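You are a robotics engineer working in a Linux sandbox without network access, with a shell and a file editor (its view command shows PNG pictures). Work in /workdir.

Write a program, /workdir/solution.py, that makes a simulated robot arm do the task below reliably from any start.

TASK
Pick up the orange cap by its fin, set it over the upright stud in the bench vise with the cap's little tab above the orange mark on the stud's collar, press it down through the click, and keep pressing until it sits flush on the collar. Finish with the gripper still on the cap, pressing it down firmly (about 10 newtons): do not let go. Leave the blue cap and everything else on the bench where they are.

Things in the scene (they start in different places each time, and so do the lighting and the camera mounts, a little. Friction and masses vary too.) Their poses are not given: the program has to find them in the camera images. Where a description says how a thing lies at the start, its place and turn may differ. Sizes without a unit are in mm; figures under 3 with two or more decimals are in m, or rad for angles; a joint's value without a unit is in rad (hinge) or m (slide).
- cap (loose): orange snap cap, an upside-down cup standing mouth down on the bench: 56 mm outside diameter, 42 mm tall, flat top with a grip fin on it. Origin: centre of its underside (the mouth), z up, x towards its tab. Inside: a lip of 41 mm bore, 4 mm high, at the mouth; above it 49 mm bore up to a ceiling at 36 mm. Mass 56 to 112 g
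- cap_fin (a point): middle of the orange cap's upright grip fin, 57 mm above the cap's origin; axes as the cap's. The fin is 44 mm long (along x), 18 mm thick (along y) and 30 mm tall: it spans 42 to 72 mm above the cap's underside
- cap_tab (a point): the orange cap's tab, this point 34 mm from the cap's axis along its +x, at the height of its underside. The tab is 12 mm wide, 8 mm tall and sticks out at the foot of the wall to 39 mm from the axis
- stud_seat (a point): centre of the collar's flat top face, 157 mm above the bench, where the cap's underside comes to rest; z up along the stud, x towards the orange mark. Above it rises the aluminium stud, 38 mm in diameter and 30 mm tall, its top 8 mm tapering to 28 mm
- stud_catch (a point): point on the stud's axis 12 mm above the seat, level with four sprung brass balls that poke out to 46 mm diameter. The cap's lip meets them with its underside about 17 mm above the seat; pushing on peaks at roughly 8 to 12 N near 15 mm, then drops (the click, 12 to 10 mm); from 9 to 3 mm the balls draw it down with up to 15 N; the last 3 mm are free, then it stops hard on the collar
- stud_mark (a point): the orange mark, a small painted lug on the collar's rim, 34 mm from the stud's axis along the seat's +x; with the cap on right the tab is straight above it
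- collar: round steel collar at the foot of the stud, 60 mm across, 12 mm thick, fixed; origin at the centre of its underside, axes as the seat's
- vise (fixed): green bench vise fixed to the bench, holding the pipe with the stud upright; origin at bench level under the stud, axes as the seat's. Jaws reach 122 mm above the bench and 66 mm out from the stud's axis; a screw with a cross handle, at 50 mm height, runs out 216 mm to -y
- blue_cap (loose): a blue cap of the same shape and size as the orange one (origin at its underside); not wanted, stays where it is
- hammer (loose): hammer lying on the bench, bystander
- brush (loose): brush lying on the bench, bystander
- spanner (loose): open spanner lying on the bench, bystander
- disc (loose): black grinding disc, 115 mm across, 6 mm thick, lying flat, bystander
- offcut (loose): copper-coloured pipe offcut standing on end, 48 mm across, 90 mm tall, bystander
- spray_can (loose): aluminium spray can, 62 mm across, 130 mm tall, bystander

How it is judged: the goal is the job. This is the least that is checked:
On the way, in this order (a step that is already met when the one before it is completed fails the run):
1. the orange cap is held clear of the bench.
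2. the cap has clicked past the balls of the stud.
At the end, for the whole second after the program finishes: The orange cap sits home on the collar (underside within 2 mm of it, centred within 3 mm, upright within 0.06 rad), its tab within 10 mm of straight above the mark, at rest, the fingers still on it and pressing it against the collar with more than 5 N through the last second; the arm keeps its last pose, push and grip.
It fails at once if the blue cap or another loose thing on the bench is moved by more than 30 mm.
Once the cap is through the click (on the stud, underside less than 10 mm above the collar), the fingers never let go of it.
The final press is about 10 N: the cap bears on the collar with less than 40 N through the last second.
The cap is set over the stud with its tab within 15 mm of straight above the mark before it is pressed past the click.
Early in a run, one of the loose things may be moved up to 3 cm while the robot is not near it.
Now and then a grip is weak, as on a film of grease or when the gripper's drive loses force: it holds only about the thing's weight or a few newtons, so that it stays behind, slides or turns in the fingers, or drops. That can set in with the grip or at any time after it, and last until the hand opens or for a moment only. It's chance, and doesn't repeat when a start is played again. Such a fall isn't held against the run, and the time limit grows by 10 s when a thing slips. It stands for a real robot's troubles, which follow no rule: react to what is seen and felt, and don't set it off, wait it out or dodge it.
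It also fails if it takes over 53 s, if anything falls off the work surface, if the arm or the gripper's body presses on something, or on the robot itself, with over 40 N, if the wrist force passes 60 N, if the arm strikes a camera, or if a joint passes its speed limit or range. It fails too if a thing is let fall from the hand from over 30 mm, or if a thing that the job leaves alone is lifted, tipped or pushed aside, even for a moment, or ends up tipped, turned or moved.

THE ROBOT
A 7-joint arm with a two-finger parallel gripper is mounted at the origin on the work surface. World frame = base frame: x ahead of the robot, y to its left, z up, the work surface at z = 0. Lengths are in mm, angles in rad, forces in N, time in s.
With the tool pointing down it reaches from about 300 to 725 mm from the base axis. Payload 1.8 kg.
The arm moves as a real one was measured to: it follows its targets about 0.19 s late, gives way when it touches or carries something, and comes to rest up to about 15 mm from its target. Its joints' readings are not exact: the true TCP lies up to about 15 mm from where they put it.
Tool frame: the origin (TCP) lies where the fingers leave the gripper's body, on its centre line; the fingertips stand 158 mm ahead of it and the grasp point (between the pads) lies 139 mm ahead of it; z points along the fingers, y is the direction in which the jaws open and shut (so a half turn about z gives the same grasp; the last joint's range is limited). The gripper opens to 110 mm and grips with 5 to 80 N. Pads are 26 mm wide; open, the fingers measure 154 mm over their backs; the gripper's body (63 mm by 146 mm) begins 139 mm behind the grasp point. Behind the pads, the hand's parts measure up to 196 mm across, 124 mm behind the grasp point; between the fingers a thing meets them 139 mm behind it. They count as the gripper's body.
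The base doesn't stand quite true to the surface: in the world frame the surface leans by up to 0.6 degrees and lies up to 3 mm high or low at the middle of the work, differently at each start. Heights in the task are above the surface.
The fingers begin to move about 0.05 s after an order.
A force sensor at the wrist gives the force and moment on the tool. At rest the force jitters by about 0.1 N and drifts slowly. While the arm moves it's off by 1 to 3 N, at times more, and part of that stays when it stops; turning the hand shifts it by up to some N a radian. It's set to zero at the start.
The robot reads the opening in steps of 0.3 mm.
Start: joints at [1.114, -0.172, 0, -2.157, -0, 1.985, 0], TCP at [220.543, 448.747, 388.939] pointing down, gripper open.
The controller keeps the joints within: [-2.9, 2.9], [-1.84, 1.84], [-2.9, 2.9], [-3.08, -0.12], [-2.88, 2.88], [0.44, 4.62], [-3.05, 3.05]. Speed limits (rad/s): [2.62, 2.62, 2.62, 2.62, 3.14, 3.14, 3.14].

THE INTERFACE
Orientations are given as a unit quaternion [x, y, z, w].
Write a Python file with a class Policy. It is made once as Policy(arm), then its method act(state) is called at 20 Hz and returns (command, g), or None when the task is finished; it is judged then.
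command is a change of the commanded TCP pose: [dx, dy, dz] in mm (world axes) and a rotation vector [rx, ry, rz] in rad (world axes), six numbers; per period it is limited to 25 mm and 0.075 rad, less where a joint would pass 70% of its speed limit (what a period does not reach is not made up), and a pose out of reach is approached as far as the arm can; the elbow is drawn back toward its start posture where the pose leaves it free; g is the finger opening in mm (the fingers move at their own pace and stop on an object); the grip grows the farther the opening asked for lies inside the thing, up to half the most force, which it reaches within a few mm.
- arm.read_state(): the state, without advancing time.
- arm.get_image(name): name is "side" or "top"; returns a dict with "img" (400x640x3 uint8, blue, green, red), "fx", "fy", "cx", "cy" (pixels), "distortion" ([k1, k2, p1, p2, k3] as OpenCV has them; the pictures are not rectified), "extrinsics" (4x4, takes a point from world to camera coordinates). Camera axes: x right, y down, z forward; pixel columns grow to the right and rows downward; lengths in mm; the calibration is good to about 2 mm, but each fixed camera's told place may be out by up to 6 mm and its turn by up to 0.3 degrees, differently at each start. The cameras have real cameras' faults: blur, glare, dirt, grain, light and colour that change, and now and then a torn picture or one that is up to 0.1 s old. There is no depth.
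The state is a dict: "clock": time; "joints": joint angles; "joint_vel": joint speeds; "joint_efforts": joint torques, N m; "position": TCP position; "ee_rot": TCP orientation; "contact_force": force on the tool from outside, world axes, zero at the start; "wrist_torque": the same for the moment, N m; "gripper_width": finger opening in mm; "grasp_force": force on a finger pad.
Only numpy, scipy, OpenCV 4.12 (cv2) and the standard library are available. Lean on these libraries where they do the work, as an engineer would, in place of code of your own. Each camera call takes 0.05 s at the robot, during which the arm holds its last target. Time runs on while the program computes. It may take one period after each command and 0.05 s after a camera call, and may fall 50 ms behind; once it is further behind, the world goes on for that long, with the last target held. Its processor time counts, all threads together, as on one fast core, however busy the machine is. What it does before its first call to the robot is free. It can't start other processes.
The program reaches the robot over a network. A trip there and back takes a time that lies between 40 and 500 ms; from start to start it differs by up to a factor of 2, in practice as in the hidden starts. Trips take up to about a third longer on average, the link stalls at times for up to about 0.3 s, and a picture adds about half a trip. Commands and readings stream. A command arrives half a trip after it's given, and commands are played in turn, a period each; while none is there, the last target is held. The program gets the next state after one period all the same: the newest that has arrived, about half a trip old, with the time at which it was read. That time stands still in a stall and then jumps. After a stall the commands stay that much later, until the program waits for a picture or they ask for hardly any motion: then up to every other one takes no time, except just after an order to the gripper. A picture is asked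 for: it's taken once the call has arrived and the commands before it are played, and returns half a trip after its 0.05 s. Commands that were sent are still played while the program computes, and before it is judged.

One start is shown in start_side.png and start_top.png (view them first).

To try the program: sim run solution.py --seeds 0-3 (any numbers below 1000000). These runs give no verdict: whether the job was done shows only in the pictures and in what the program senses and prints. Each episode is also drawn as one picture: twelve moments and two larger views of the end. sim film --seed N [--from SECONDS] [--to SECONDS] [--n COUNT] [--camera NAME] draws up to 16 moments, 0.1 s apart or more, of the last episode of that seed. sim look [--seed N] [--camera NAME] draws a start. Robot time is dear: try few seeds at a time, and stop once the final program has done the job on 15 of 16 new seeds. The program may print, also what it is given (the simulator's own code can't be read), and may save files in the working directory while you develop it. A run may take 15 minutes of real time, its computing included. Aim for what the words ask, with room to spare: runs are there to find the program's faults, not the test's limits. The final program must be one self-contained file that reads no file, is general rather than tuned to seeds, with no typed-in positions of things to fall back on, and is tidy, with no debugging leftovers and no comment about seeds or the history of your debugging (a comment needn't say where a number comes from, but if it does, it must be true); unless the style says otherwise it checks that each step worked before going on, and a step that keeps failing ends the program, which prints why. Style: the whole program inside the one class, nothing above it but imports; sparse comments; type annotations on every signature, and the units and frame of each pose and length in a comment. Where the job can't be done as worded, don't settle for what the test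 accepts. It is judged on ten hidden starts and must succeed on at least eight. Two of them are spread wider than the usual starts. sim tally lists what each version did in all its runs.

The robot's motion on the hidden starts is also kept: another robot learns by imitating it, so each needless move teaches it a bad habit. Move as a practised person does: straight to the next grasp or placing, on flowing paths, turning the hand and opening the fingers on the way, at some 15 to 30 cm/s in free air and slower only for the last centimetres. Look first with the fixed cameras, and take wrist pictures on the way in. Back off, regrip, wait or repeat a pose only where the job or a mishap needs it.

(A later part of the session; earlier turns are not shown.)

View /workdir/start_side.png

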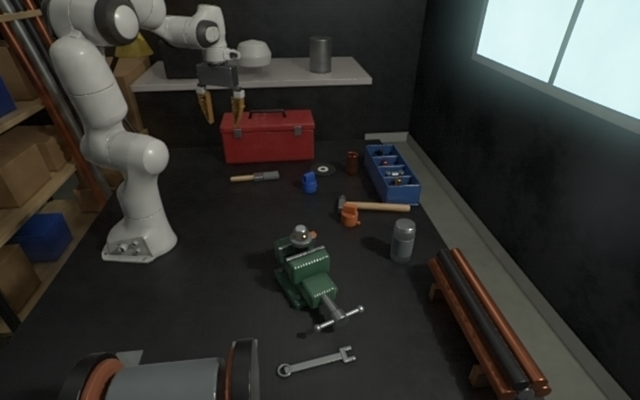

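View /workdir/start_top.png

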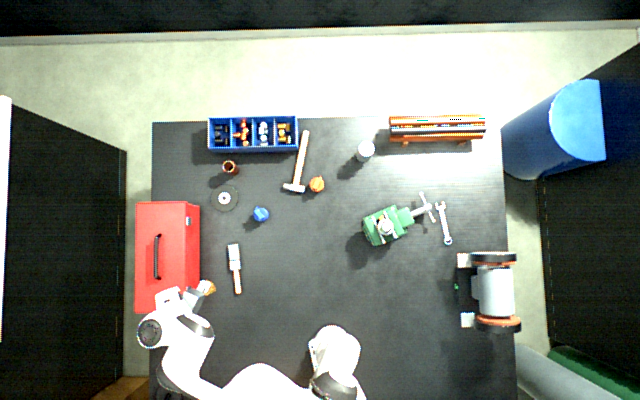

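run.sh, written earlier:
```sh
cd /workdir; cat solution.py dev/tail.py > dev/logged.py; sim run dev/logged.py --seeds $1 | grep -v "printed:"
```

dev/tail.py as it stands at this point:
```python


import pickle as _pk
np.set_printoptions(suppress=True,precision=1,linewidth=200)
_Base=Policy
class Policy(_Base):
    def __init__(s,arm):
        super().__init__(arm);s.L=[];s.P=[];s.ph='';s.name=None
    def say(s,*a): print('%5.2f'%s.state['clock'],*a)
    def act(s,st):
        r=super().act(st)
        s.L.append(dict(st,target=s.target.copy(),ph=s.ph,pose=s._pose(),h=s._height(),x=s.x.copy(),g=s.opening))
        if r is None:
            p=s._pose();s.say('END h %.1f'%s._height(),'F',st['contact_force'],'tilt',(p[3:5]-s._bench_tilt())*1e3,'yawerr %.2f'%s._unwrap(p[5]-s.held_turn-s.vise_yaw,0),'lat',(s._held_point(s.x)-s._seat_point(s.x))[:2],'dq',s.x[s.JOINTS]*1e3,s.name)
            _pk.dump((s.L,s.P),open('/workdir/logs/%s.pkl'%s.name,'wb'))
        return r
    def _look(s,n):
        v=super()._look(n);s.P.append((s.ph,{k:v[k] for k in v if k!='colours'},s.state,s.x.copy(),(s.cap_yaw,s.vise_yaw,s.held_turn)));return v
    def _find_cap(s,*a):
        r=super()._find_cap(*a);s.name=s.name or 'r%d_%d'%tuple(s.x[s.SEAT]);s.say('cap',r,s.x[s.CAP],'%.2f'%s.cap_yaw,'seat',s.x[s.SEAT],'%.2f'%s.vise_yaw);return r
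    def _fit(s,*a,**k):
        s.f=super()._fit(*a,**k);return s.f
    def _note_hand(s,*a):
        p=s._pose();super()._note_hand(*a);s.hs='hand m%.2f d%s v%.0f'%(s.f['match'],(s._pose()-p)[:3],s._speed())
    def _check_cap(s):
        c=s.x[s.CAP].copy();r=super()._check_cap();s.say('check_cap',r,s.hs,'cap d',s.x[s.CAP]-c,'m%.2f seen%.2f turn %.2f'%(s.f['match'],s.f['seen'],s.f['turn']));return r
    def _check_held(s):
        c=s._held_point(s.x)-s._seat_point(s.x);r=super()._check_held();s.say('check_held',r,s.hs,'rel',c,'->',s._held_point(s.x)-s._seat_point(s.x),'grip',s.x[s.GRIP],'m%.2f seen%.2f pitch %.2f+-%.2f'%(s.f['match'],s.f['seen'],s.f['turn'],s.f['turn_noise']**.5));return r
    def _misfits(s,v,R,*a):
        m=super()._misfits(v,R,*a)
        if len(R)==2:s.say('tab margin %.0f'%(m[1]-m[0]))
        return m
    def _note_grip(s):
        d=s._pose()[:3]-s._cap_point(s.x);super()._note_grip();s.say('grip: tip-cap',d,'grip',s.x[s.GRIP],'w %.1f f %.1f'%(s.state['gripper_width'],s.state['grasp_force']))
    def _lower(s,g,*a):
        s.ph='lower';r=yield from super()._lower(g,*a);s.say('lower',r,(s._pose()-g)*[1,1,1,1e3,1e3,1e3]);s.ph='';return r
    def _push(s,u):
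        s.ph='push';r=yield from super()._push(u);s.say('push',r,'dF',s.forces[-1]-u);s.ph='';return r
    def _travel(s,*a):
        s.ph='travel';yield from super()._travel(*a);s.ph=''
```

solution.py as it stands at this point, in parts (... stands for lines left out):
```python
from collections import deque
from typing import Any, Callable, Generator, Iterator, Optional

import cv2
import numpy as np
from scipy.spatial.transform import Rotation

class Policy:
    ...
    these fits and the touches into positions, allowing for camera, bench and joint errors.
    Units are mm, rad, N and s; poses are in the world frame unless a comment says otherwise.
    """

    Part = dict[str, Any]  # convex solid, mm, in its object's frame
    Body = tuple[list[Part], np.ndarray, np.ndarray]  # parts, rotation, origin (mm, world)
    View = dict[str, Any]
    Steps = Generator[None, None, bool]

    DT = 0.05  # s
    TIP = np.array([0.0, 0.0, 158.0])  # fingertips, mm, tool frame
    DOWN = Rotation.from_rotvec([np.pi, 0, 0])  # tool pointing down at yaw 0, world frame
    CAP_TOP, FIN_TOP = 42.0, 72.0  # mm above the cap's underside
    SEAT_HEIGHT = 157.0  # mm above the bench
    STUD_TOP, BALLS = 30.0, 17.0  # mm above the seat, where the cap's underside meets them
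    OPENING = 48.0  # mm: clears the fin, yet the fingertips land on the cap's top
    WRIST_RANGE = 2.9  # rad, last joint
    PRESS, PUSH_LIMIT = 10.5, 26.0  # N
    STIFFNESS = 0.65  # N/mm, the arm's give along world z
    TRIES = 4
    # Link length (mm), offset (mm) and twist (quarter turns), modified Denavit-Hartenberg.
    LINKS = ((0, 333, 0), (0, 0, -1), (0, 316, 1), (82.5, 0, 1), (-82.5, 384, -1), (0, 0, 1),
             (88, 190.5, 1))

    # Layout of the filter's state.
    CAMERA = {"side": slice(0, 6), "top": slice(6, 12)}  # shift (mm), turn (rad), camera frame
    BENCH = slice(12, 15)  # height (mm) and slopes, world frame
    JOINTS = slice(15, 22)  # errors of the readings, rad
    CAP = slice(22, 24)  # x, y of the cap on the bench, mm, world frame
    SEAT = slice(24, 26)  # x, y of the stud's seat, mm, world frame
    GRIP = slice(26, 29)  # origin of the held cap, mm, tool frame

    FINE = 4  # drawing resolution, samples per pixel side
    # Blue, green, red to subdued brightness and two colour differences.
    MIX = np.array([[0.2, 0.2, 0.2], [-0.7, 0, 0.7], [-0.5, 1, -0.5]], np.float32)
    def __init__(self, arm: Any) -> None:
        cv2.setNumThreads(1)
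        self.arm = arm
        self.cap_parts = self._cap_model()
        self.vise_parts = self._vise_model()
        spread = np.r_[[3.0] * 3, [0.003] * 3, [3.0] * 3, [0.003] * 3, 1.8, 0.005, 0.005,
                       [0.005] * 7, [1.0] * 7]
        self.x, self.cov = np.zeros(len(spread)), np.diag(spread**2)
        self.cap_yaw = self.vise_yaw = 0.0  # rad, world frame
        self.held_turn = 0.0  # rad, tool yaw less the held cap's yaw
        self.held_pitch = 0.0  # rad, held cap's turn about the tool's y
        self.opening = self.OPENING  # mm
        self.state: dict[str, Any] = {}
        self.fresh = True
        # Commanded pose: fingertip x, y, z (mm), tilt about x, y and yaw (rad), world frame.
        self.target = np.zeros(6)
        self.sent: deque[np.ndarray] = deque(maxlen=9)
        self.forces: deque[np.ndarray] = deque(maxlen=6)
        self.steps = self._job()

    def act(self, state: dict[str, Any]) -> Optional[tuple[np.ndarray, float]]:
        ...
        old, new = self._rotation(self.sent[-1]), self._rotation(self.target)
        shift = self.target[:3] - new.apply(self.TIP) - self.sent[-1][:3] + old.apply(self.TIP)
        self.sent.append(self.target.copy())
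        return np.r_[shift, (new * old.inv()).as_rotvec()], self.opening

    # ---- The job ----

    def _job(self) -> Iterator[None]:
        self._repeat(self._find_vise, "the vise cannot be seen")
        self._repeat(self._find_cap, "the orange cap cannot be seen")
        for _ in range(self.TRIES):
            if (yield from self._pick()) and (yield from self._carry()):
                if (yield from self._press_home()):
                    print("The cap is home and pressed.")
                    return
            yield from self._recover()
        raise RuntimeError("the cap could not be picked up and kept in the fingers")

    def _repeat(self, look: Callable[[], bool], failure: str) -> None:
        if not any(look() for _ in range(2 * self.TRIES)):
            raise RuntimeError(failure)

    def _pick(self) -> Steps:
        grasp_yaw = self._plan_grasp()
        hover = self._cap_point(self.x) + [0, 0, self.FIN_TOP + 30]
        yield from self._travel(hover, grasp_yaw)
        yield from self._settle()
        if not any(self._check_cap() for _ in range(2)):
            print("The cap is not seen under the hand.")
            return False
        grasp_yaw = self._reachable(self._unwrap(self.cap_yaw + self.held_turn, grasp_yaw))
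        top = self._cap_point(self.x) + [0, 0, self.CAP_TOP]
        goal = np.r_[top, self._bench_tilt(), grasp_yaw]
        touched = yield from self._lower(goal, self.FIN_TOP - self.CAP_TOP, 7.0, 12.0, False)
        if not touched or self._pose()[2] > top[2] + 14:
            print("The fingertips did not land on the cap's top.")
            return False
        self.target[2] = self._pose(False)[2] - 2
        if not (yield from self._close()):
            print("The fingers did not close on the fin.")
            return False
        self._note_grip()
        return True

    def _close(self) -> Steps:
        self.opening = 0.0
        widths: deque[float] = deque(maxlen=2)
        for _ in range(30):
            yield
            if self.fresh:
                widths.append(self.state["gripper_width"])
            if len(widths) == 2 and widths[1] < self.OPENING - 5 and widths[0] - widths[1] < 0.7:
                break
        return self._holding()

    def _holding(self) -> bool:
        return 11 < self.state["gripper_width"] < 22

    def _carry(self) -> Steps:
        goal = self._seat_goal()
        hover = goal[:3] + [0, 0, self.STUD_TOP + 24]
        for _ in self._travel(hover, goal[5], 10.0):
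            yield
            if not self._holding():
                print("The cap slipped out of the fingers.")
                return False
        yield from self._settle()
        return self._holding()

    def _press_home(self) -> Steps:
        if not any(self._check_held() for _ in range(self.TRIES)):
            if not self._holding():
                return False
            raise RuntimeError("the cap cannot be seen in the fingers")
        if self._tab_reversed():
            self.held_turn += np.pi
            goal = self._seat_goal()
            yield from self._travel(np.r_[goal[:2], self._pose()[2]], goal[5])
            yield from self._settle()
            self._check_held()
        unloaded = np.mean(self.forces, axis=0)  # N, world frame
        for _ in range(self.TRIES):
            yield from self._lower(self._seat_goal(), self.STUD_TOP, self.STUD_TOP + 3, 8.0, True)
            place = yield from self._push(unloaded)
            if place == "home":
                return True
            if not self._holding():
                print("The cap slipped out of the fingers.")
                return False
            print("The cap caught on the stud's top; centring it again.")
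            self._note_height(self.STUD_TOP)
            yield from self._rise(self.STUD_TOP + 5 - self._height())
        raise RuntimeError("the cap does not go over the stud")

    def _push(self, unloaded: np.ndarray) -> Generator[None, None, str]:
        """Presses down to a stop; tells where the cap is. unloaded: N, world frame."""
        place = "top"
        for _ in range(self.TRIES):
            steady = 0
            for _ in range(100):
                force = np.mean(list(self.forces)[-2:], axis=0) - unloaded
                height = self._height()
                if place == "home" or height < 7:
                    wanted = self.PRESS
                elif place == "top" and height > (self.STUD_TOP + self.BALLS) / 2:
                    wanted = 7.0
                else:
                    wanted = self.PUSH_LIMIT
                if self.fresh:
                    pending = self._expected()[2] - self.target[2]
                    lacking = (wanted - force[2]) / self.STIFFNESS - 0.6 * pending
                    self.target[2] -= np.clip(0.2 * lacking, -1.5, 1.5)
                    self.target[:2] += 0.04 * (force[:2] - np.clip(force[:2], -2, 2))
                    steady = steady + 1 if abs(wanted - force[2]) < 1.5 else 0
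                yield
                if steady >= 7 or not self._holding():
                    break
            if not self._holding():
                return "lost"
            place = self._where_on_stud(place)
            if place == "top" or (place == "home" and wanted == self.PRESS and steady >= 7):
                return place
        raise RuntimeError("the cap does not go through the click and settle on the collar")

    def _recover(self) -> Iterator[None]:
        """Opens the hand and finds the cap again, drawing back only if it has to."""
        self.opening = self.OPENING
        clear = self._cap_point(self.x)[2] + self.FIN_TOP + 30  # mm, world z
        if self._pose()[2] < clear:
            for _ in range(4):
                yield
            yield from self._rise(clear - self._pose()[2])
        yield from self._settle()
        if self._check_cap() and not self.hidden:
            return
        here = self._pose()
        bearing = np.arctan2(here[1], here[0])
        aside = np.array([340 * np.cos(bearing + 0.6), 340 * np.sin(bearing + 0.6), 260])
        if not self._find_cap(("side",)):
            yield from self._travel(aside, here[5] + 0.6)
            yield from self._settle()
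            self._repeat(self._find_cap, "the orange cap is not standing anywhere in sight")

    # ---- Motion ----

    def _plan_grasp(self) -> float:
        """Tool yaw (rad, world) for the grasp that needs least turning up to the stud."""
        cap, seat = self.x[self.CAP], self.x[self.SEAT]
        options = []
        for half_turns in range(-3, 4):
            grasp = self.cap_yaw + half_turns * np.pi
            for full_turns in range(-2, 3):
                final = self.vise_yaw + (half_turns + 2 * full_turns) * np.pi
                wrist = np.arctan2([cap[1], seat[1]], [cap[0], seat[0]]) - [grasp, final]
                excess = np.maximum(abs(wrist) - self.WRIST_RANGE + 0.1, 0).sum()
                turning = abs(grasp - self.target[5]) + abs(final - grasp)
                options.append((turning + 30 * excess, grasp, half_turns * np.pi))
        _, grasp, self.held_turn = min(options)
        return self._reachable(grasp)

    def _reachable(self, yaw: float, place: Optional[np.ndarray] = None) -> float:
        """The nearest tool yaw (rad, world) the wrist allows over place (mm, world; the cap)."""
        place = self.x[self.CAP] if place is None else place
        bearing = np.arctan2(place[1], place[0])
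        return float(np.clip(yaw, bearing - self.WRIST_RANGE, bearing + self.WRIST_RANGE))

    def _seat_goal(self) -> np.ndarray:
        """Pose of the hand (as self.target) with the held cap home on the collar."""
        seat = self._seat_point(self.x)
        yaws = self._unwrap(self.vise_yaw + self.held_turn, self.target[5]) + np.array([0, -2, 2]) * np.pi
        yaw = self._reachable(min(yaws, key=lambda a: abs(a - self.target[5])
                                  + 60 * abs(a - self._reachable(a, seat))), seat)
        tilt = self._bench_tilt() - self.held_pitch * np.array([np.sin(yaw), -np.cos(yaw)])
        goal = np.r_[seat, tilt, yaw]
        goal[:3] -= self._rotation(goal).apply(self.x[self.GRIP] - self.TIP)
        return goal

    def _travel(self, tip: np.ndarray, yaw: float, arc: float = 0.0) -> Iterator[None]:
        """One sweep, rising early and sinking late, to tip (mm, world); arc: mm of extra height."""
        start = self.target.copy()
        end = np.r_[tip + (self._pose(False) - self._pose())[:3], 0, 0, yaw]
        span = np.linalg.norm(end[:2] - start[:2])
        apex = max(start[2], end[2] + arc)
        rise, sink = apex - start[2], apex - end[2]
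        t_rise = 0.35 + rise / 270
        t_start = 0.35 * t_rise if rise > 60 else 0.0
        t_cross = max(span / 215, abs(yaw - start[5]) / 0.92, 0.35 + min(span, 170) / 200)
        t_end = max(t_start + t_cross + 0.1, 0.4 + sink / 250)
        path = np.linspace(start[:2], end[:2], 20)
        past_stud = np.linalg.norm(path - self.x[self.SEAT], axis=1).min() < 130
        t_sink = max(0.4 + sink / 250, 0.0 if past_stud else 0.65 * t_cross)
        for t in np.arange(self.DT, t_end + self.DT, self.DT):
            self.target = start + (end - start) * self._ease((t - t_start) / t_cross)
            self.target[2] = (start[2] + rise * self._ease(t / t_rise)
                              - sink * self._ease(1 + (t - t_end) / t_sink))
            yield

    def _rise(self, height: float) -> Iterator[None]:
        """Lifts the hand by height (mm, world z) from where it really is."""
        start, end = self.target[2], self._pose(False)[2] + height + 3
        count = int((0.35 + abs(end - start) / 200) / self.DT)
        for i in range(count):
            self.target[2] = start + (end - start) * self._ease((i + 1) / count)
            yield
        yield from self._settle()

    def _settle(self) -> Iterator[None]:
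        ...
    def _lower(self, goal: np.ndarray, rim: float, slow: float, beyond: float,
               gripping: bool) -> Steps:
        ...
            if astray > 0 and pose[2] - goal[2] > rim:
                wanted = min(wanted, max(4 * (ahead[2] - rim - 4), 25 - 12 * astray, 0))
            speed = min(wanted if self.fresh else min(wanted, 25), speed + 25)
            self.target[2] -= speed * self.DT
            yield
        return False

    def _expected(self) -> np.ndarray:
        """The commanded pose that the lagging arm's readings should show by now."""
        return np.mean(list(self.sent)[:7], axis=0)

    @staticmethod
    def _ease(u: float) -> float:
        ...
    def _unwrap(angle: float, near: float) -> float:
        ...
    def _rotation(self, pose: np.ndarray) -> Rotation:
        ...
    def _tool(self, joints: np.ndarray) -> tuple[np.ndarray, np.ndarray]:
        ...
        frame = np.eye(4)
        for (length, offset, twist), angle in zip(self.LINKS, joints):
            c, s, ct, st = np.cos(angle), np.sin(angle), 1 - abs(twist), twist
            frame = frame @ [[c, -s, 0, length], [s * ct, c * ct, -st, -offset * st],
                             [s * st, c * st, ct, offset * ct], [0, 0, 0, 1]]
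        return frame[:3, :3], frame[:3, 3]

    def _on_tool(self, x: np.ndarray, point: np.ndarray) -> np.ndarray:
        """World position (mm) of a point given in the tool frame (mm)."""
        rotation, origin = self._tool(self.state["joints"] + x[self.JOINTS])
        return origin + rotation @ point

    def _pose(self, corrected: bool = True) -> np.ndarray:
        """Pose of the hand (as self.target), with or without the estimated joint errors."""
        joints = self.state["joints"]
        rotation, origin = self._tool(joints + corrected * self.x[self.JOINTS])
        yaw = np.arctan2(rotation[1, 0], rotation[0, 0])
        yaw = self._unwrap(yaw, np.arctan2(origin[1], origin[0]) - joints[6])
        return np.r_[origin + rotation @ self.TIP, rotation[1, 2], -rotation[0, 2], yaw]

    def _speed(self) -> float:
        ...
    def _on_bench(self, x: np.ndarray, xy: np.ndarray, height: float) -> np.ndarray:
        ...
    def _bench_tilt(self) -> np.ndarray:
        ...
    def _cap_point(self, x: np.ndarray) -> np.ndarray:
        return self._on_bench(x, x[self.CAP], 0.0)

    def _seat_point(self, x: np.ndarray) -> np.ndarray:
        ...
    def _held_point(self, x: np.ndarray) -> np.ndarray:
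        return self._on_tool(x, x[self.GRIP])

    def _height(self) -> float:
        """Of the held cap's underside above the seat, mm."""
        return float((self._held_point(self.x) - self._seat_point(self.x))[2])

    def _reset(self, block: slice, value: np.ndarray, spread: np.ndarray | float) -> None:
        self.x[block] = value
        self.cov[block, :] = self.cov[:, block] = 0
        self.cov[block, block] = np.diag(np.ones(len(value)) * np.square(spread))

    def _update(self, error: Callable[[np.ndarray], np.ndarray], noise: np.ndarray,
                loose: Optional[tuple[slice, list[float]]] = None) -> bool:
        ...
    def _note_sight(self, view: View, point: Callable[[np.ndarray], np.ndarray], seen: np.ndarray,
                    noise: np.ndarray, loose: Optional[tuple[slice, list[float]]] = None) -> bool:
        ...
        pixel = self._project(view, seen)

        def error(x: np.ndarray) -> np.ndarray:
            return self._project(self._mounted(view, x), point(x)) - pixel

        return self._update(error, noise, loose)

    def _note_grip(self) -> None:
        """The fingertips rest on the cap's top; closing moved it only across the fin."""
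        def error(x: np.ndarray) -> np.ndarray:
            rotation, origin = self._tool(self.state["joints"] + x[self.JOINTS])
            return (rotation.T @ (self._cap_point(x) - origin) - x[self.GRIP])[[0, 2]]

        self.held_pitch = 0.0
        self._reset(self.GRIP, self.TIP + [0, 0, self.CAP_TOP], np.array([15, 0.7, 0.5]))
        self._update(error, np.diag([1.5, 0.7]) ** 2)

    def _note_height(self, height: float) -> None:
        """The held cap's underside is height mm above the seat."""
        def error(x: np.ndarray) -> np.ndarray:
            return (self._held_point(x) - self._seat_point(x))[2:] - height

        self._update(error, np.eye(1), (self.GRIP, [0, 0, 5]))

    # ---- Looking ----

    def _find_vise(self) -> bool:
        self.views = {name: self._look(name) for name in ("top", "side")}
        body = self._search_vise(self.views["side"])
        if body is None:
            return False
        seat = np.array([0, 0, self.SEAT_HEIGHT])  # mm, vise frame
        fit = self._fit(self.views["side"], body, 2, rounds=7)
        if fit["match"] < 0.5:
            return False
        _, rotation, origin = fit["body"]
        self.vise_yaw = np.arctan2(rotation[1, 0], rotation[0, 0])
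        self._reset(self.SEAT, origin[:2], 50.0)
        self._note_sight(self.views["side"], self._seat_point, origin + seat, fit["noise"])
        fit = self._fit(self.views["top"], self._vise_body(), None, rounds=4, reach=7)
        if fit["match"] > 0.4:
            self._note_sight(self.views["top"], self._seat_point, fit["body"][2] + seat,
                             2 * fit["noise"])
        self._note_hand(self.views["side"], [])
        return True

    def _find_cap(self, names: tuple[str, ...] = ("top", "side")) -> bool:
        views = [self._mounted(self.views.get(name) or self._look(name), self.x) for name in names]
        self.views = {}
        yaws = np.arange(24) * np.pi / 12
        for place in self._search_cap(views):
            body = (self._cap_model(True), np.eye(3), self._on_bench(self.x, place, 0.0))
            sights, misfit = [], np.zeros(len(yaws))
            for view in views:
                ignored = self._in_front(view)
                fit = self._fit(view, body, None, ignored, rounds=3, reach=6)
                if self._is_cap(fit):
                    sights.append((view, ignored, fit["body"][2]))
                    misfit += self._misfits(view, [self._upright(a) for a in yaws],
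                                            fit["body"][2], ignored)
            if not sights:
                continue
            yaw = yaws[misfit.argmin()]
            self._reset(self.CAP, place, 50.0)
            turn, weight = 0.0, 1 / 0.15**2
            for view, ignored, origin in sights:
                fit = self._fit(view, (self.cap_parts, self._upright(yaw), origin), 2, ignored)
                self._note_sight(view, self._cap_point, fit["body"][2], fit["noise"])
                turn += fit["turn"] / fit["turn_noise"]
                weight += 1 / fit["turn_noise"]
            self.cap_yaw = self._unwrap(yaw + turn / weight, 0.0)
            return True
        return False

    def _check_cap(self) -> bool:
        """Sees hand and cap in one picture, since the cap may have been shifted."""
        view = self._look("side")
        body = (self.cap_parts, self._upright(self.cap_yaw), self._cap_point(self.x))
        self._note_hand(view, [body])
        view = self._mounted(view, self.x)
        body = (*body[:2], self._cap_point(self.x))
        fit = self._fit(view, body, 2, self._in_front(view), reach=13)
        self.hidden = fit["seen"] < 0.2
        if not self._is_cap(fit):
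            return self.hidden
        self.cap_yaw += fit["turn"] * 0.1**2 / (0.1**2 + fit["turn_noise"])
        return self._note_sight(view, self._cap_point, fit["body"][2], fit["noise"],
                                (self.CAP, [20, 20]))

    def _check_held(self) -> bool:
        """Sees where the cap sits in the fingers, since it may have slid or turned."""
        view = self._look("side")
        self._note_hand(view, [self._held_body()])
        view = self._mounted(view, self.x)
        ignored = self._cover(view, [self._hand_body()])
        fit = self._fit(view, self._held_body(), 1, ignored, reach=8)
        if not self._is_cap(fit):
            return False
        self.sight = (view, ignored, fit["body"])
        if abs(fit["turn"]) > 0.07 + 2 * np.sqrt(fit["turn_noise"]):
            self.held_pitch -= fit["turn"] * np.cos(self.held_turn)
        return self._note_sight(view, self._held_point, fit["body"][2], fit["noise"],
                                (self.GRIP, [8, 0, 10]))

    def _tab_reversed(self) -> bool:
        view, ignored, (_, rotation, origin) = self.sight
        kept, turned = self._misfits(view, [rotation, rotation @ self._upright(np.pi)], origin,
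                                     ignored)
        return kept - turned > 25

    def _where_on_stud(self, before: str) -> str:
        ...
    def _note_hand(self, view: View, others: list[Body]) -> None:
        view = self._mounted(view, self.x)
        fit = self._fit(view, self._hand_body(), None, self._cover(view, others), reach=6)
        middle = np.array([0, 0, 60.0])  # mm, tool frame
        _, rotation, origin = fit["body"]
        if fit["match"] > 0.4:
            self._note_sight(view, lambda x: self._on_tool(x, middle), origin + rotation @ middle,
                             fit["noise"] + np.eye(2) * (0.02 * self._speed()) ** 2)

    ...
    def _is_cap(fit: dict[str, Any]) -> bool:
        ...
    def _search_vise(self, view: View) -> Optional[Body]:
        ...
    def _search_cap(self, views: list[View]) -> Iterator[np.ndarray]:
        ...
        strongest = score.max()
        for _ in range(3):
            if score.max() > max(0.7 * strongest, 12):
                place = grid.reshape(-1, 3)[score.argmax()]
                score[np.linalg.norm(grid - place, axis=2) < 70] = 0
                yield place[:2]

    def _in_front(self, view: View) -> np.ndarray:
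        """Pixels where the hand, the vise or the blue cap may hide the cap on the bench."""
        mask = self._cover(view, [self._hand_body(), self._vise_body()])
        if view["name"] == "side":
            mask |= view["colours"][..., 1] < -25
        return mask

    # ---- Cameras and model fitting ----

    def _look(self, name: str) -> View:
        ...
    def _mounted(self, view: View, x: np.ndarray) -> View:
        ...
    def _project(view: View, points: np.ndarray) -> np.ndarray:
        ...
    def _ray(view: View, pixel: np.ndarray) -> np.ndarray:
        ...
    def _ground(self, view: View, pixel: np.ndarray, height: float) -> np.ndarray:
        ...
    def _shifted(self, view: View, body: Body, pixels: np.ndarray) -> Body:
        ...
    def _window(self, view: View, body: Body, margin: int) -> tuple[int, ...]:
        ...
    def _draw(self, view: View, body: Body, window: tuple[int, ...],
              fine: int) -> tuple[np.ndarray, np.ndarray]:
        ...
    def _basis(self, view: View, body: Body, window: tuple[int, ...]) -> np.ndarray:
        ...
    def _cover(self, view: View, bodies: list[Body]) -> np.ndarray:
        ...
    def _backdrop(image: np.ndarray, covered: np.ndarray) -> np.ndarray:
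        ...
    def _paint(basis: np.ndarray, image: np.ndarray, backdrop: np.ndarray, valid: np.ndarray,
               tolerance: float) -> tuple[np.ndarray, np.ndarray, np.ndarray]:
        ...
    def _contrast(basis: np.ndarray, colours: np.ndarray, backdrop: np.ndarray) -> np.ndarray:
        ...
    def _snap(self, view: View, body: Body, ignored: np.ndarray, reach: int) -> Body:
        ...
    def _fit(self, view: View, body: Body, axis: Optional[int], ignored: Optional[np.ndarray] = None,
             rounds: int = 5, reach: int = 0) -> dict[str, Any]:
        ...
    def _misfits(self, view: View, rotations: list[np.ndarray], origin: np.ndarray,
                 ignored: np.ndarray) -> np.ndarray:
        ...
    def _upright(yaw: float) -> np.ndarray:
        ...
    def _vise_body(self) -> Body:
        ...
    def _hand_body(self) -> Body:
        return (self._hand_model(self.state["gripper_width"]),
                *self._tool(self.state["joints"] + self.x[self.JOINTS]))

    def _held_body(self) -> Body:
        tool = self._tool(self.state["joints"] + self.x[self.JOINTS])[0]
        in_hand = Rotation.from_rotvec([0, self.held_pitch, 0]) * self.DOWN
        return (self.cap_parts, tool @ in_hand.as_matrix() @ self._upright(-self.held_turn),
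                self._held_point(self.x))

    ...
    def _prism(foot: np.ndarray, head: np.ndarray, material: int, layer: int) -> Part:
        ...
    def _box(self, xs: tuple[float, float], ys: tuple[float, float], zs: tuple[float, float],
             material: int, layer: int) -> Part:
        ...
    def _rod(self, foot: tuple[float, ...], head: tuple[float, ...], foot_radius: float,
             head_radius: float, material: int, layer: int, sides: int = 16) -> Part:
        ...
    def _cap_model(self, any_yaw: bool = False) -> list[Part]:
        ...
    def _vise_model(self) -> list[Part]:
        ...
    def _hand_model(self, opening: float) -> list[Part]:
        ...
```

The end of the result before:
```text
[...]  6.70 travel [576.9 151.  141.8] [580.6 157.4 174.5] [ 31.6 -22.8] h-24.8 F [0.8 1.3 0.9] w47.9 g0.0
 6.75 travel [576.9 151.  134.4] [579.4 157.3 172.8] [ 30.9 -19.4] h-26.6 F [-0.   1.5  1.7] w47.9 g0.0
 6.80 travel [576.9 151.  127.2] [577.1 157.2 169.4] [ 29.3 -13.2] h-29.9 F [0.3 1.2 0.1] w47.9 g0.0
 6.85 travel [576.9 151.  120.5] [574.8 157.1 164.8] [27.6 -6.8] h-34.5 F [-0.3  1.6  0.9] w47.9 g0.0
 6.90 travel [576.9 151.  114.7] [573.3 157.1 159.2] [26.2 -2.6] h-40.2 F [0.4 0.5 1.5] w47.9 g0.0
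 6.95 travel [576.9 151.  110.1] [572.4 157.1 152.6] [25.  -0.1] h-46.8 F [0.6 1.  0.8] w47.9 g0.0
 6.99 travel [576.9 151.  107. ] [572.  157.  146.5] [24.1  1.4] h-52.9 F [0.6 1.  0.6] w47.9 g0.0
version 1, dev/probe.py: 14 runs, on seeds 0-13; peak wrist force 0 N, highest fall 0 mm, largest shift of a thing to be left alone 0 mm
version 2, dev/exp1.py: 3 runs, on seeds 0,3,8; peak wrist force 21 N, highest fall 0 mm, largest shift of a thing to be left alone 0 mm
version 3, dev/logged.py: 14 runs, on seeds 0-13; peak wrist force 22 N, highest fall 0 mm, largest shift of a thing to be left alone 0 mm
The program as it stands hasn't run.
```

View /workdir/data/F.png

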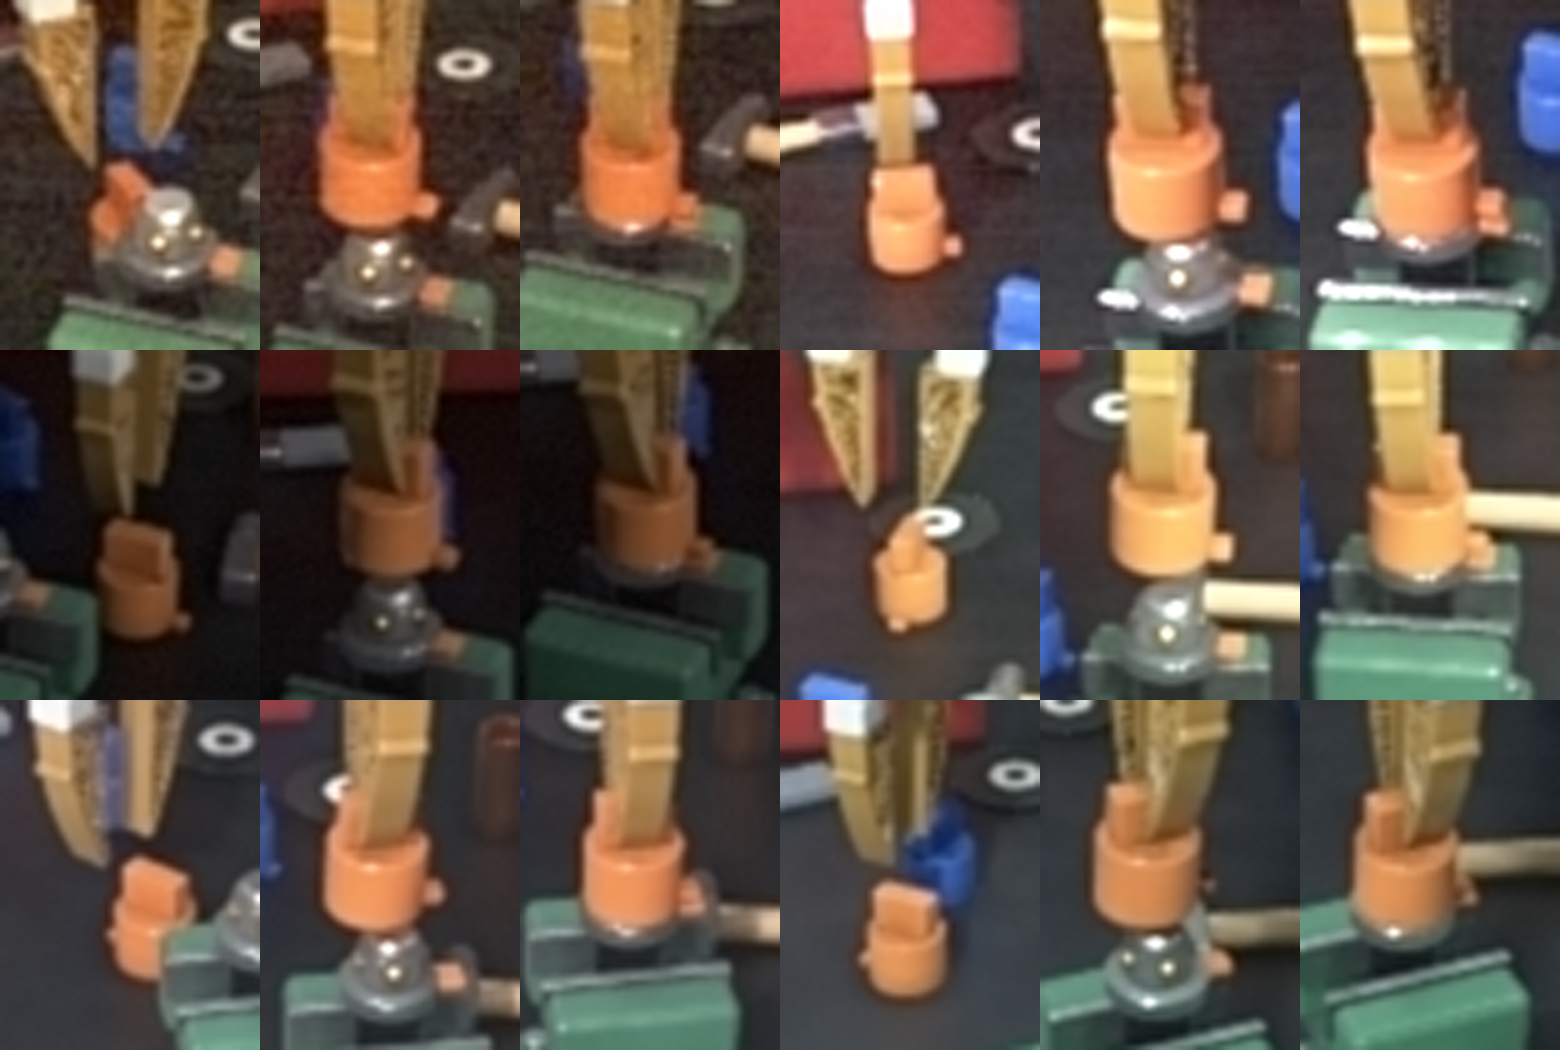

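```bash
cd /workdir; cp solution.py dev/v1.py; cat > dev/edit.py <<'E'
s=open('solution.py').read()
def between(a,b,new):
    global s
    i=s.index(a);j=s.index(b,i);s=s[:i]+new+s[j:]
def rep(a,b):
    global s
    assert s.count(a)==1,(a,s.count(a));s=s.replace(a,b)
rep("from collections import deque","from collections import Counter, deque")
rep("    Steps = Generator[None, None, bool]\n","    Stage = Generator[None, None, str]  # yields once a period, returns the next stage's name\n")
rep("    STIFFNESS =","    WEAK_GRIP = 20.0  # N on a pad, half of a sound grip\n    STIFFNESS =")
between("    CAP = slice","    FINE =",'''    DRIFT = slice(22, 25)  # what the joint errors leave of the hand's offset, mm, world frame
    CAP = slice(25, 28)  # loose cap: world x, y and height above the bench, mm
    SEAT = slice(28, 30)  # stud's seat: world x, y, mm
    GRIP = slice(30, 33)  # origin of the held cap, mm, tool frame

''')
rep("[0.005] * 7, [1.0] * 7]","[0.005] * 7, [1.0] * 11]")
rep("""        self.fresh = True
""","""        self.fresh = True  # the state is newer than the one before
        self.views: dict[str, Policy.View] = {}  # pictures taken but not yet searched for the cap
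        self.sight: Optional[tuple[Policy.View, np.ndarray, Policy.Body]] = None  # of the held cap
""")
rep("""        self.sent: deque""","""        self.grasp_target = np.zeros(6)  # as self.target, when the fingers closed
        self.sent: deque""")
between("    def _job(","    # ---- Motion",'''    def _job(self) -> Iterator[None]:
        self._repeat(self._find_vise, "the vise cannot be seen")
        self._repeat(self._find_cap, "the orange cap cannot be seen")
        stages = {"approach": self._approach, "grasp": self._grasp, "carry": self._carry,
                  "align": self._align, "press": self._press, "regrip": self._regrip,
                  "search": self._search}
        stage, visits = "approach", Counter()
        while stage != "done":
            visits[stage] += 1
            if visits[stage] > self.TRIES:
                raise RuntimeError(f"the {stage} step was tried {self.TRIES} times without success")
            stage = yield from stages[stage]()
        print("The cap is home and pressed.")

    def _repeat(self, look: Callable[[], bool], failure: str) -> None:
        if not any(look() for _ in range(self.TRIES)):
            raise RuntimeError(failure)

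    def _approach(self) -> Stage:
        hover = self._cap_point(self.x) + [0, 0, self.FIN_TOP + 30]  # mm, world
        yield from self._travel(hover, self._plan_grasp())
        yield from self._settle()
        if any(self._check_cap() for _ in range(2)):
            return "grasp"
        print("The cap is not seen under the hand.")
        return "search"

    def _grasp(self) -> Stage:
        """Lands the fingertips on the cap's top, which fixes its height, and closes them."""
        yaw = self._unwrap(self.cap_yaw + self.held_turn, self.target[5])
        top = self._cap_point(self.x) + [0, 0, self.CAP_TOP]  # mm, world
        goal = np.r_[top, self._bench_tilt(), self._reachable(yaw, top)]
        touched = yield from self._lower(goal, self.FIN_TOP - self.CAP_TOP, 7.0, -14.0)
        self.target[2] = self._pose(False)[2] - 2
        if not touched or self._pose()[2] > top[2] + 15:
            print("The fingertips did not land on the cap's top.")
            return "search"
        yield from self._move_fingers(0.0)
        if not self._holding():
            print("The fingers did not close on the fin.")
            return "search"
        self.grasp_target = self.target.copy()
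        self._note_grip()
        return "carry"

    def _carry(self) -> Stage:
        start, goal = self._pose(), self._seat_goal()
        for _ in self._travel(goal[:3] + [0, 0, self.STUD_TOP + 24], goal[5], 10.0):
            yield
            if not self._holding():
                return self._lost()
            over_start = np.linalg.norm((self._pose() - start)[:2]) < 20
            if over_start and self.state["grasp_force"] < self.WEAK_GRIP:
                print("The grip is weak; taking hold again.")
                return "regrip"
        return "align"

    def _regrip(self) -> Stage:
        for _ in self._glide(self.grasp_target):
            yield
            if not self._holding():
                return self._lost()
        yield from self._settle()
        if not self._holding():
            return self._lost()
        yield from self._move_fingers(self.OPENING)
        return "grasp" if self._check_cap() else "search"

    def _align(self) -> Stage:
        yield from self._settle()
        if not any(self._holding() and self._check_held() for _ in range(self.TRIES)):
            if not self._holding():
                return self._lost()
            raise RuntimeError("the cap cannot be seen in the fingers")
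        if self._tab_reversed():
            print("The tab points away from the mark; turning the cap round.")
            self.held_turn += np.pi
            goal = self._seat_goal()
            yield from self._travel(np.r_[goal[:2], self._pose()[2]], goal[5])
            return "align"
        return "press"

    def _press(self) -> Stage:
        unloaded = np.mean(self.forces, axis=0)  # N, world frame
        yield from self._lower(self._seat_goal(), self.STUD_TOP, self.STUD_TOP + 3, self.BALLS + 5)
        place = "top"
        for _ in range(self.TRIES):
            force = yield from self._push(unloaded, place)
            if not self._holding():
                return self._lost()
            place = self._where_on_stud(place)
            if place == "home" and abs(force - self.PRESS) < 2:
                return "done"
            if place == "top":
                print("The cap caught on the stud's top; centring it again.")
                self._loosen(self.DRIFT, [6, 6, 4])
                self._note_height(self.STUD_TOP)
                self._check_held()
                yield from self._rise(8.0)
                yield from self._settle()
                return "press"
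        raise RuntimeError("the cap does not go through the click and settle on the collar")

    def _push(self, unloaded: np.ndarray, place: str) -> Generator[None, None, float]:
        """Presses until the force (N, returned) is steady. unloaded: N, world frame."""
        steady = 0
        for _ in range(100):
            force = np.mean(list(self.forces)[-2:], axis=0) - unloaded
            height = self._height()
            if place == "home" or height < 7:
                wanted = self.PRESS
            elif place == "top" and height > (self.STUD_TOP + self.BALLS) / 2:
                wanted = 7.0
            else:
                wanted = self.PUSH_LIMIT
            if self.fresh:
                pending = self._expected()[2] - self.target[2]
                lacking = (wanted - force[2]) / self.STIFFNESS - 0.6 * pending
                self.target[2] -= np.clip(0.2 * lacking, -1.5, 1.5)
                self.target[:2] += 0.04 * (force[:2] - np.clip(force[:2], -2, 2))
                steady = steady + 1 if abs(wanted - force[2]) < 1.5 else 0
            yield
            if steady >= 7 or not self._holding():
                break
        return float(force[2])

    def _search(self) -> Stage:
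        """Finds the cap again after a mishap; the arm draws aside only if it hides the cap."""
        yield from self._move_fingers(self.OPENING)
        clear = self._cap_point(self.x)[2] + self.FIN_TOP + 30  # mm, world z
        if np.linalg.norm(self._pose()[:2] - self.x[self.SEAT]) < 50:
            clear = self._seat_point(self.x)[2] + self.STUD_TOP + self.FIN_TOP + 20
        if max(self._pose()[2], self.target[2]) < clear:
            yield from self._rise(clear - self._pose()[2])
        yield from self._settle()
        if not (self._find_cap_on_stud() or self._find_cap(0.6)):
            here = self._pose()
            bearing = np.arctan2(here[1], here[0])
            turn = min(0.5, 1.1 - bearing)  # rad about the base
            aside = 330 * np.array([np.cos(bearing + turn), np.sin(bearing + turn), 0.85])  # mm
            yield from self._travel(aside, here[5] + turn)
            yield from self._settle()
            self._repeat(self._find_cap, "the orange cap is not standing upright anywhere in sight")
        return "approach"

    def _holding(self) -> bool:
        return 11 < self.state["gripper_width"] < 22

    @staticmethod
    def _lost() -> str:
        print("The cap slipped out of the fingers.")
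        return "search"

''')
rep("        return self._reachable(grasp)\n","        return self._reachable(grasp, cap)\n")
between("    def _reachable(","        bearing =",'''    def _reachable(self, yaw: float, place: np.ndarray) -> float:
        """The nearest tool yaw (rad, world) that the wrist allows over place (mm, world)."""
''')
between("        yaws = self._unwrap(self.vise_yaw","        tilt =",'''        now = self.target[5]
        yaws = self._unwrap(self.vise_yaw + self.held_turn, now) + np.array([0, -2, 2]) * np.pi
        yaw = min(yaws, key=lambda a: abs(a - now) + 60 * abs(a - self._reachable(a, seat)))
        yaw = self._reachable(yaw, seat)
''')
rep("""        start = self.target.copy()
        end = np.r_[tip""","""        self._loosen(self.DRIFT, [1, 1, 1])
        start = self.target.copy()
        end = np.r_[tip""")
rep("t_end = max(t_start + t_cross + 0.1, 0.4 + sink / 250)","t_end = max(t_start + t_cross + 0.1, 0.4 + sink / 250, t_rise)")
between("    def _rise(","    def _expected",'''    def _glide(self, end: np.ndarray) -> Iterator[None]:
        """A straight move to end (as self.target)."""
        start = self.target.copy()
        duration = 0.2 + max(np.linalg.norm((end - start)[:3]) / 220, abs(end - start)[5] / 0.9)
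        for t in np.arange(self.DT, duration + self.DT, self.DT):
            self.target = start + (end - start) * self._ease(t / duration)
            yield

    def _rise(self, height: float) -> Iterator[None]:
        """Lifts the hand by height (mm, world z) from where it is, plus its slack."""
        end = self.target.copy()
        end[2] = self._pose(False)[2] + height + 5
        yield from self._glide(end)

    def _settle(self) -> Iterator[None]:
        for i in range(30):
            yield
            if i >= 3 and self.fresh and self._speed() < 18:
                return

    def _move_fingers(self, opening: float) -> Iterator[None]:
        """Until they reach the opening (mm) or stop on something."""
        self.opening, start = opening, self.state["gripper_width"]
        last = start
        for _ in range(30):
            yield
            if self.fresh:
                width = self.state["gripper_width"]
                if abs(width - opening) < 4 or (abs(width - start) > 5 and abs(width - last) < 0.7):
                    return
                last = width

    def _lower(self, goal: np.ndarray, rim: float, slow: float,
               floor: float) -> Generator[None, None, bool]:
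        """Sinks towards goal (as self.target) while steering onto it; tells if it touched.

        Heights in mm above the goal: lined up by rim, creeping from slow on, ending at floor.
        """
        gripping = self.opening == 0
        unloaded = np.mean(self.forces, axis=0)[2]  # N, world z
        rest = self._pose()[2] - self.target[2]  # mm
        steered, limit = [0, 1, 3, 4, 5], np.array([5, 5, 0.01, 0.01, 0.04])
        speed = 0.0  # mm/s
        for _ in range(140):
            error = self._pose() - goal
            force = self.forces[-1][2] - unloaded
            pads = 0.0 if gripping else self.state["grasp_force"]
            if force > (2.5 if speed < 35 else 4.0) or pads > 0.6:
                return True
            if error[2] < floor or (gripping and not self._holding()):
                return False
            ahead = error + self.target - self._expected()  # once the arm has caught up
            height = min(ahead[2], self.target[2] + rest + 10 - goal[2])
            if self.fresh:
                self.target[steered] -= np.clip(0.22 * ahead[steered], -limit, limit)
            wanted = np.clip(25 + 4 * (height - slow), 25, 110)
            astray = np.linalg.norm(error[:2]) - (2.0 if gripping else 7.0)
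            if astray > 0 and error[2] > rim:
                wanted = min(wanted, max(4 * (height - rim - 4), 25 - 12 * astray, 0))
            speed = min(wanted if self.fresh else min(wanted, 25), speed + 25)
            self.target[2] -= speed * self.DT
            yield
        return False

''')
between("    def _on_tool(","        yaw = np.arctan2(rotation[1, 0]",'''    def _true_tool(self, x: np.ndarray) -> tuple[np.ndarray, np.ndarray]:
        """As _tool, now, with the errors in the filter's state x allowed for."""
        rotation, origin = self._tool(self.state["joints"] + x[self.JOINTS])
        return rotation, origin + x[self.DRIFT]

    def _on_tool(self, x: np.ndarray, point: np.ndarray) -> np.ndarray:
        """World position (mm) of a point given in the tool frame (mm)."""
        rotation, origin = self._true_tool(x)
        return origin + rotation @ point

    def _pose(self, corrected: bool = True) -> np.ndarray:
        """Pose of the hand (as self.target), with or without the estimated errors."""
        joints = self.state["joints"]
        rotation, origin = self._true_tool(self.x) if corrected else self._tool(joints)
''')
rep("self._on_bench(x, x[self.CAP], 0.0)","self._on_bench(x, x[self.CAP][:2], x[self.CAP][2])")
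rep("spread: np.ndarray | float) -> None:","spread: list[float]) -> None:")
rep("""np.diag(np.ones(len(value)) * np.square(spread))
""","""np.diag(np.square(spread))

    def _loosen(self, block: slice, spread: list[float]) -> None:
        self.cov[block, block] += np.diag(np.square(spread))
""")
between("    def _note_grip(","    def _note_height",'''    def _note_grip(self) -> None:
        """The fingertips rest on the cap's top; closing has moved it only across the fin."""
        def error(x: np.ndarray) -> np.ndarray:
            rotation, origin = self._true_tool(x)
            return (rotation.T @ (self._cap_point(x) - origin) - x[self.GRIP])[[0, 2]]

        self._reset(self.GRIP, self.TIP + [0, 0, self.CAP_TOP], [15, 0.7, 0.5])
        self._update(error, np.diag([2.5, 0.7]) ** 2, (self.DRIFT, [0, 0, 5]))
        self._loosen(self.CAP, [10, 10, 0])
        self._update(lambda x: (self._cap_point(x) - self._held_point(x))[:2], np.eye(2))
        self.cap_yaw = self._unwrap(self._pose()[5] - self.held_turn, 0.0)
        self.held_pitch = 0.0

''')
rep("self._update(error, np.eye(1), (self.GRIP, [0, 0, 5]))","self._update(error, np.eye(1))")
rep("origin[:2], 50.0)","origin[:2], [50, 50])")
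rep('''    def _find_cap(self, names: tuple[str, ...] = ("top", "side")) -> bool:
        views = [self._mounted(self.views.get(name) or self._look(name), self.x) for name in names]
''','''    def _find_cap(self, in_sight: float = 0.15) -> bool:
        """Searches the whole bench; in_sight: the share of the cap that a camera must see."""
        views = [self._mounted(self.views.get(name) or self._look(name), self.x)
                 for name in ("top", "side")]
''')
rep("""                if self._is_cap(fit):
                    sights""","""                if self._is_cap(fit) and fit["seen"] > in_sight:
                    sights""")
rep("self._reset(self.CAP, place, 50.0)","self._reset(self.CAP, np.r_[place, 0], [50, 50, 0.1])")
between("    def _check_cap(","    def _check_held",'''    def _find_cap_on_stud(self) -> bool:
        if np.linalg.norm(self._pose()[:2] - self.x[self.SEAT]) > 50:
            return False
        self._reset(self.CAP, np.r_[self.x[self.SEAT], self.SEAT_HEIGHT + self.BALLS + 4], [5, 5, 6])
        self.cap_yaw = self._unwrap(self._pose()[5] - self.held_turn, 0.0)
        return self._check_cap()

    def _check_cap(self) -> bool:
        """Sees hand and cap in one picture, since the cap may have been shifted."""
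        view = self._look("side")
        self._note_hand(view, [self._cap_body()])
        view = self._mounted(view, self.x)
        ignored = self._in_front(view, self.x[self.CAP][2] < self.SEAT_HEIGHT / 2)
        fit = self._fit(view, self._cap_body(), 2, ignored, reach=13)
        if not self._is_cap(fit):
            return fit["seen"] < 0.2
        yaws = self.cap_yaw + fit["turn"] + np.arange(-3, 5) * np.pi / 8
        misfits = self._misfits(view, [self._upright(a) for a in yaws], fit["body"][2], ignored)
        if misfits[3] - misfits.min() > 25:
            self.cap_yaw = yaws[misfits.argmin()]
            fit = self._fit(view, (*self._cap_body()[:2], fit["body"][2]), 2, ignored)
        self.cap_yaw += fit["turn"] * 0.1**2 / (0.1**2 + fit["turn_noise"])
        return self._note_sight(view, self._cap_point, fit["body"][2], fit["noise"],
                                (self.CAP, [20, 20, 0]))

''')
rep('''fit["body"][2], fit["noise"],
                                (self.GRIP, [8, 0, 10]))''','''fit["body"][2],
                                fit["noise"] + self._smear(), (self.GRIP, [8, 0, 10]))''')
rep("return kept - turned > 25","return kept - turned > 15")
rep('''fit["noise"] + np.eye(2) * (0.02 * self._speed()) ** 2)
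''','''fit["noise"] + self._smear(), (self.DRIFT, [4, 4, 2]))

    def _smear(self) -> np.ndarray:
        """Noise (pixels squared) from not knowing just when the moving hand was pictured."""
        return np.eye(2) * (0.015 * self._speed()) ** 2
''')
rep('''    def _in_front(self, view: View) -> np.ndarray:
        """Pixels where the hand, the vise or the blue cap may hide the cap on the bench."""
        mask = self._cover(view, [self._hand_body(), self._vise_body()])
''','''    def _in_front(self, view: View, on_bench: bool = True) -> np.ndarray:
        """Pixels where the hand, the vise or the blue cap may hide the loose cap."""
        mask = self._cover(view, [self._hand_body()] + [self._vise_body()] * int(on_bench))
''')
rep('''        return (self._hand_model(self.state["gripper_width"]),
                *self._tool(self.state["joints"] + self.x[self.JOINTS]))
''','''        return self._hand_model(self.state["gripper_width"]), *self._true_tool(self.x)

    def _cap_body(self) -> Body:
        return self.cap_parts, self._upright(self.cap_yaw), self._cap_point(self.x)
''')
rep("tool = self._tool(self.state[\"joints\"] + self.x[self.JOINTS])[0]","tool = self._true_tool(self.x)[0]")
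open('solution.py','w').write(s)
E
python3 dev/edit.py
sed -i 's/def _push(s,u):/def _push(s,u,p):/; s/super()._push(u)/super()._push(u,p)/' dev/tail.py
python3 - <<'E'
import pickle,glob,numpy as np
for f in sorted(glob.glob('/workdir/logs/*.pkl')):
    L,P=pickle.load(open(f,'rb'));w=[(round(l['clock'],1),round(l['grasp_force'],1)) for l in L if l['g']==0 and 11<l['gripper_width']<19 and l['grasp_force']<35];print(f,w[:2],w[-1:])
E
sh dev/run.sh 8-8 | grep -v drawn; sh dev/run.sh 10-11 | grep -v drawn
```

```text
/workdir/logs/r390_-248.pkl [(5.7, 22.4), (5.8, 4.1)] [(6.2, 0.7)]
/workdir/logs/r434_-193.pkl [(4.4, 16.6), (4.4, 7.7)] [(4.7, 7.0)]
/workdir/logs/r444_-76.pkl [] []
/workdir/logs/r451_-283.pkl [] []
/workdir/logs/r517_-102.pkl [] []
/workdir/logs/r521_-126.pkl [] []
/workdir/logs/r523_-57.pkl [(6.6, 13.0), (6.7, 6.7)] [(7.1, 5.6)]
/workdir/logs/r527_-11.pkl [] []
/workdir/logs/r541_-49.pkl [] []
/workdir/logs/r558_-122.pkl [] []
/workdir/logs/r575_-86.pkl [] []
/workdir/logs/r580_-146.pkl [] []
/workdir/logs/r589_-293.pkl [] []
/workdir/logs/r596_-227.pkl [(3.9, 17.0), (3.9, 3.3)] [(9.2, 4.7)]
seed 8: ran (14.57 s, 0.28 s of it while the program computed)
  peaks (forces smoothed over 0.04 s; joint_speed as a share of its limit): {'wrist_N': 16.32, 'joint_speed': 0.46}
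     0.22 cap True [677.7  -3.6  -0. ] -1.19 seat [523.4 -57.5] 0.28
     4.58 check_cap True hand m0.87 d[ 0.6 -0.7 -0.2] v3 cap d [15.4  3.2  0. ] m0.97 seen1.00 turn -0.00
     6.24 lower True [ 3.8 -0.3  0.4 -1.3  0.1 -0.2]
     6.53 grip: tip-cap [ 6.  -0.  42.5] grip [ -1.9   0.  200. ] w 16.0 f 40.5
     9.07 check_held True hand m0.84 d[-0.3 -0.4 -0.2] v4 rel [ 0.9  5.3 51. ] -> [ 1.3  7.3 49.8] grip [ -0.7  -0.3 199.8] m0.98 seen0.56 pitch -0.00+-0.01
     9.07 tab margin 112
    10.51 lower False [-0.7 -0.  21.8 -0.2 -6.5 -0.3]
    13.12 push 11.058871479567697 dF [-1.8  1.  11. ]
    13.25 check_held True hand m0.85 d[ 0.2  0.1 -0. ] v0 rel [2.  0.5 0.1] -> [ 1.5 -0.1  0.1] grip [ -1.5  -0.2 199.8] m0.97 seen0.59 pitch 0.01+-0.02
    The cap is home and pressed.
    13.25 END h 0.1 F [-2.7  2.9  9.9] tilt [ -3.7 -22.8] yawerr 0.00 lat [ 1.5 -0.1] dq [ 1.3  2.8  1.4 -2.7  3.2 -1.5  0. ] r523_-57
1 run
seed 10: ran (13.37 s, 0.33 s of it while the program computed)
  peaks (forces smoothed over 0.04 s; joint_speed as a share of its limit): {'wrist_N': 19.45, 'joint_speed': 0.24}
     0.21 cap True [416.8 274.2   0. ] 0.29 seat [ 596.7 -227.2] -0.36
     2.60 check_cap True hand m0.81 d[-0.6 -1.7 -1. ] v3 cap d [ 1.2 -0.6 -0. ] m0.98 seen0.96 turn 0.04
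     3.60 lower True [-1.4 -1.1  2.9 -5.   3.  -8.9]
     3.88 grip: tip-cap [ 1.5 -0.2 45.8] grip [ -2.1   0.  200.1] w 16.0 f 40.2
     7.90 check_held True hand m0.80 d[ 0.6  0.5 -0.3] v6 rel [ 0.5  0.7 46.8] -> [ 6.1  7.6 46.9] grip [ -0.8  -0.5 199.8] m0.97 seen0.57 pitch 0.01+-0.01
     7.90 tab margin 159
     9.31 lower False [ 1.4 -0.8 21.6  1.6  4.1  4.2]
    11.76 push 11.56633976745678 dF [-1.3  1.2 11.4]
    12.05 check_held True hand m0.57 d[-0.1 -0.  -0.1] v1 rel [ 1.2  0.7 -0.6] -> [ 1.5  0.4 -0.5] grip [ -0.3  -0.5 199.8] m0.97 seen0.60 pitch 0.00+-0.01
    The cap is home and pressed.
    12.05 END h -0.5 F [-0.8  1.4 10.6] tilt [ -2.3 -16.5] yawerr 0.01 lat [1.5 0.4] dq [ 3.1  3.1  4.2 -4.   4.8 -2.1  0.1] r596_-227
seed 11: ran (14.64 s, 0.3 s of it while the program computed)
  peaks (forces smoothed over 0.04 s; joint_speed as a share of its limit): {'wrist_N': 20.89, 'joint_speed': 0.41}
     0.23 cap True [579.6 162.2   0. ] -1.56 seat [ 390.5 -248.3] -0.47
     4.30 check_cap True hand m0.92 d[0.6 0.6 0.5] v4 cap d [-0.4  1.   0. ] m0.98 seen1.00 turn -0.01
     5.29 lower True [ 1.7 -0.9  1.7 -6.8  4.3  2.3]
     5.60 grip: tip-cap [ 4.6  0.3 43.6] grip [  2.4   0.  200. ] w 16.0 f 40.2
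    The grip is weak; taking hold again.
     6.59 check_cap True hand m0.91 d[ 0.6 -1.  -0.5] v1 cap d [9.7 1.5 0. ] m0.98 seen0.85 turn -0.03
     6.59 lower True [-10.7   3.4  -1.2  11.7   1.3  20.5]
     6.89 grip: tip-cap [-9.4  3.6 41.1] grip [  3.3  -0.  199.9] w 15.8 f 40.1
     9.94 check_held True hand m0.83 d[1.7 2.2 0.2] v4 rel [-0.9  0.2 53.8] -> [ 2.   5.7 54.2] grip [  4.   -0.6 199.6] m0.98 seen0.57 pitch -0.01+-0.01
     9.94 tab margin 120
    11.28 lower False [-0.2  0.1 21.5 -0.8 -0.3  0.6]
    13.09 push 9.887361814398908 dF [-1.4  1.8 10.4]
    13.31 check_held True hand m0.71 d[-0.1  0.1  0.1] v1 rel [ 2.2 -0.8  0.5] -> [ 2.2 -1.6  0.7] grip [  4.3  -0.3 199.7] m0.95 seen0.62 pitch -0.02+-0.02
    The cap is home and pressed.
    13.31 END h 0.7 F [-2.2  2.   9.7] tilt [ -8.9 -12.6] yawerr 0.00 lat [ 2.2 -1.6] dq [ 4.1  1.   3.5 -0.6  5.9 -0.4 -0.1] r390_-248
2 run
```

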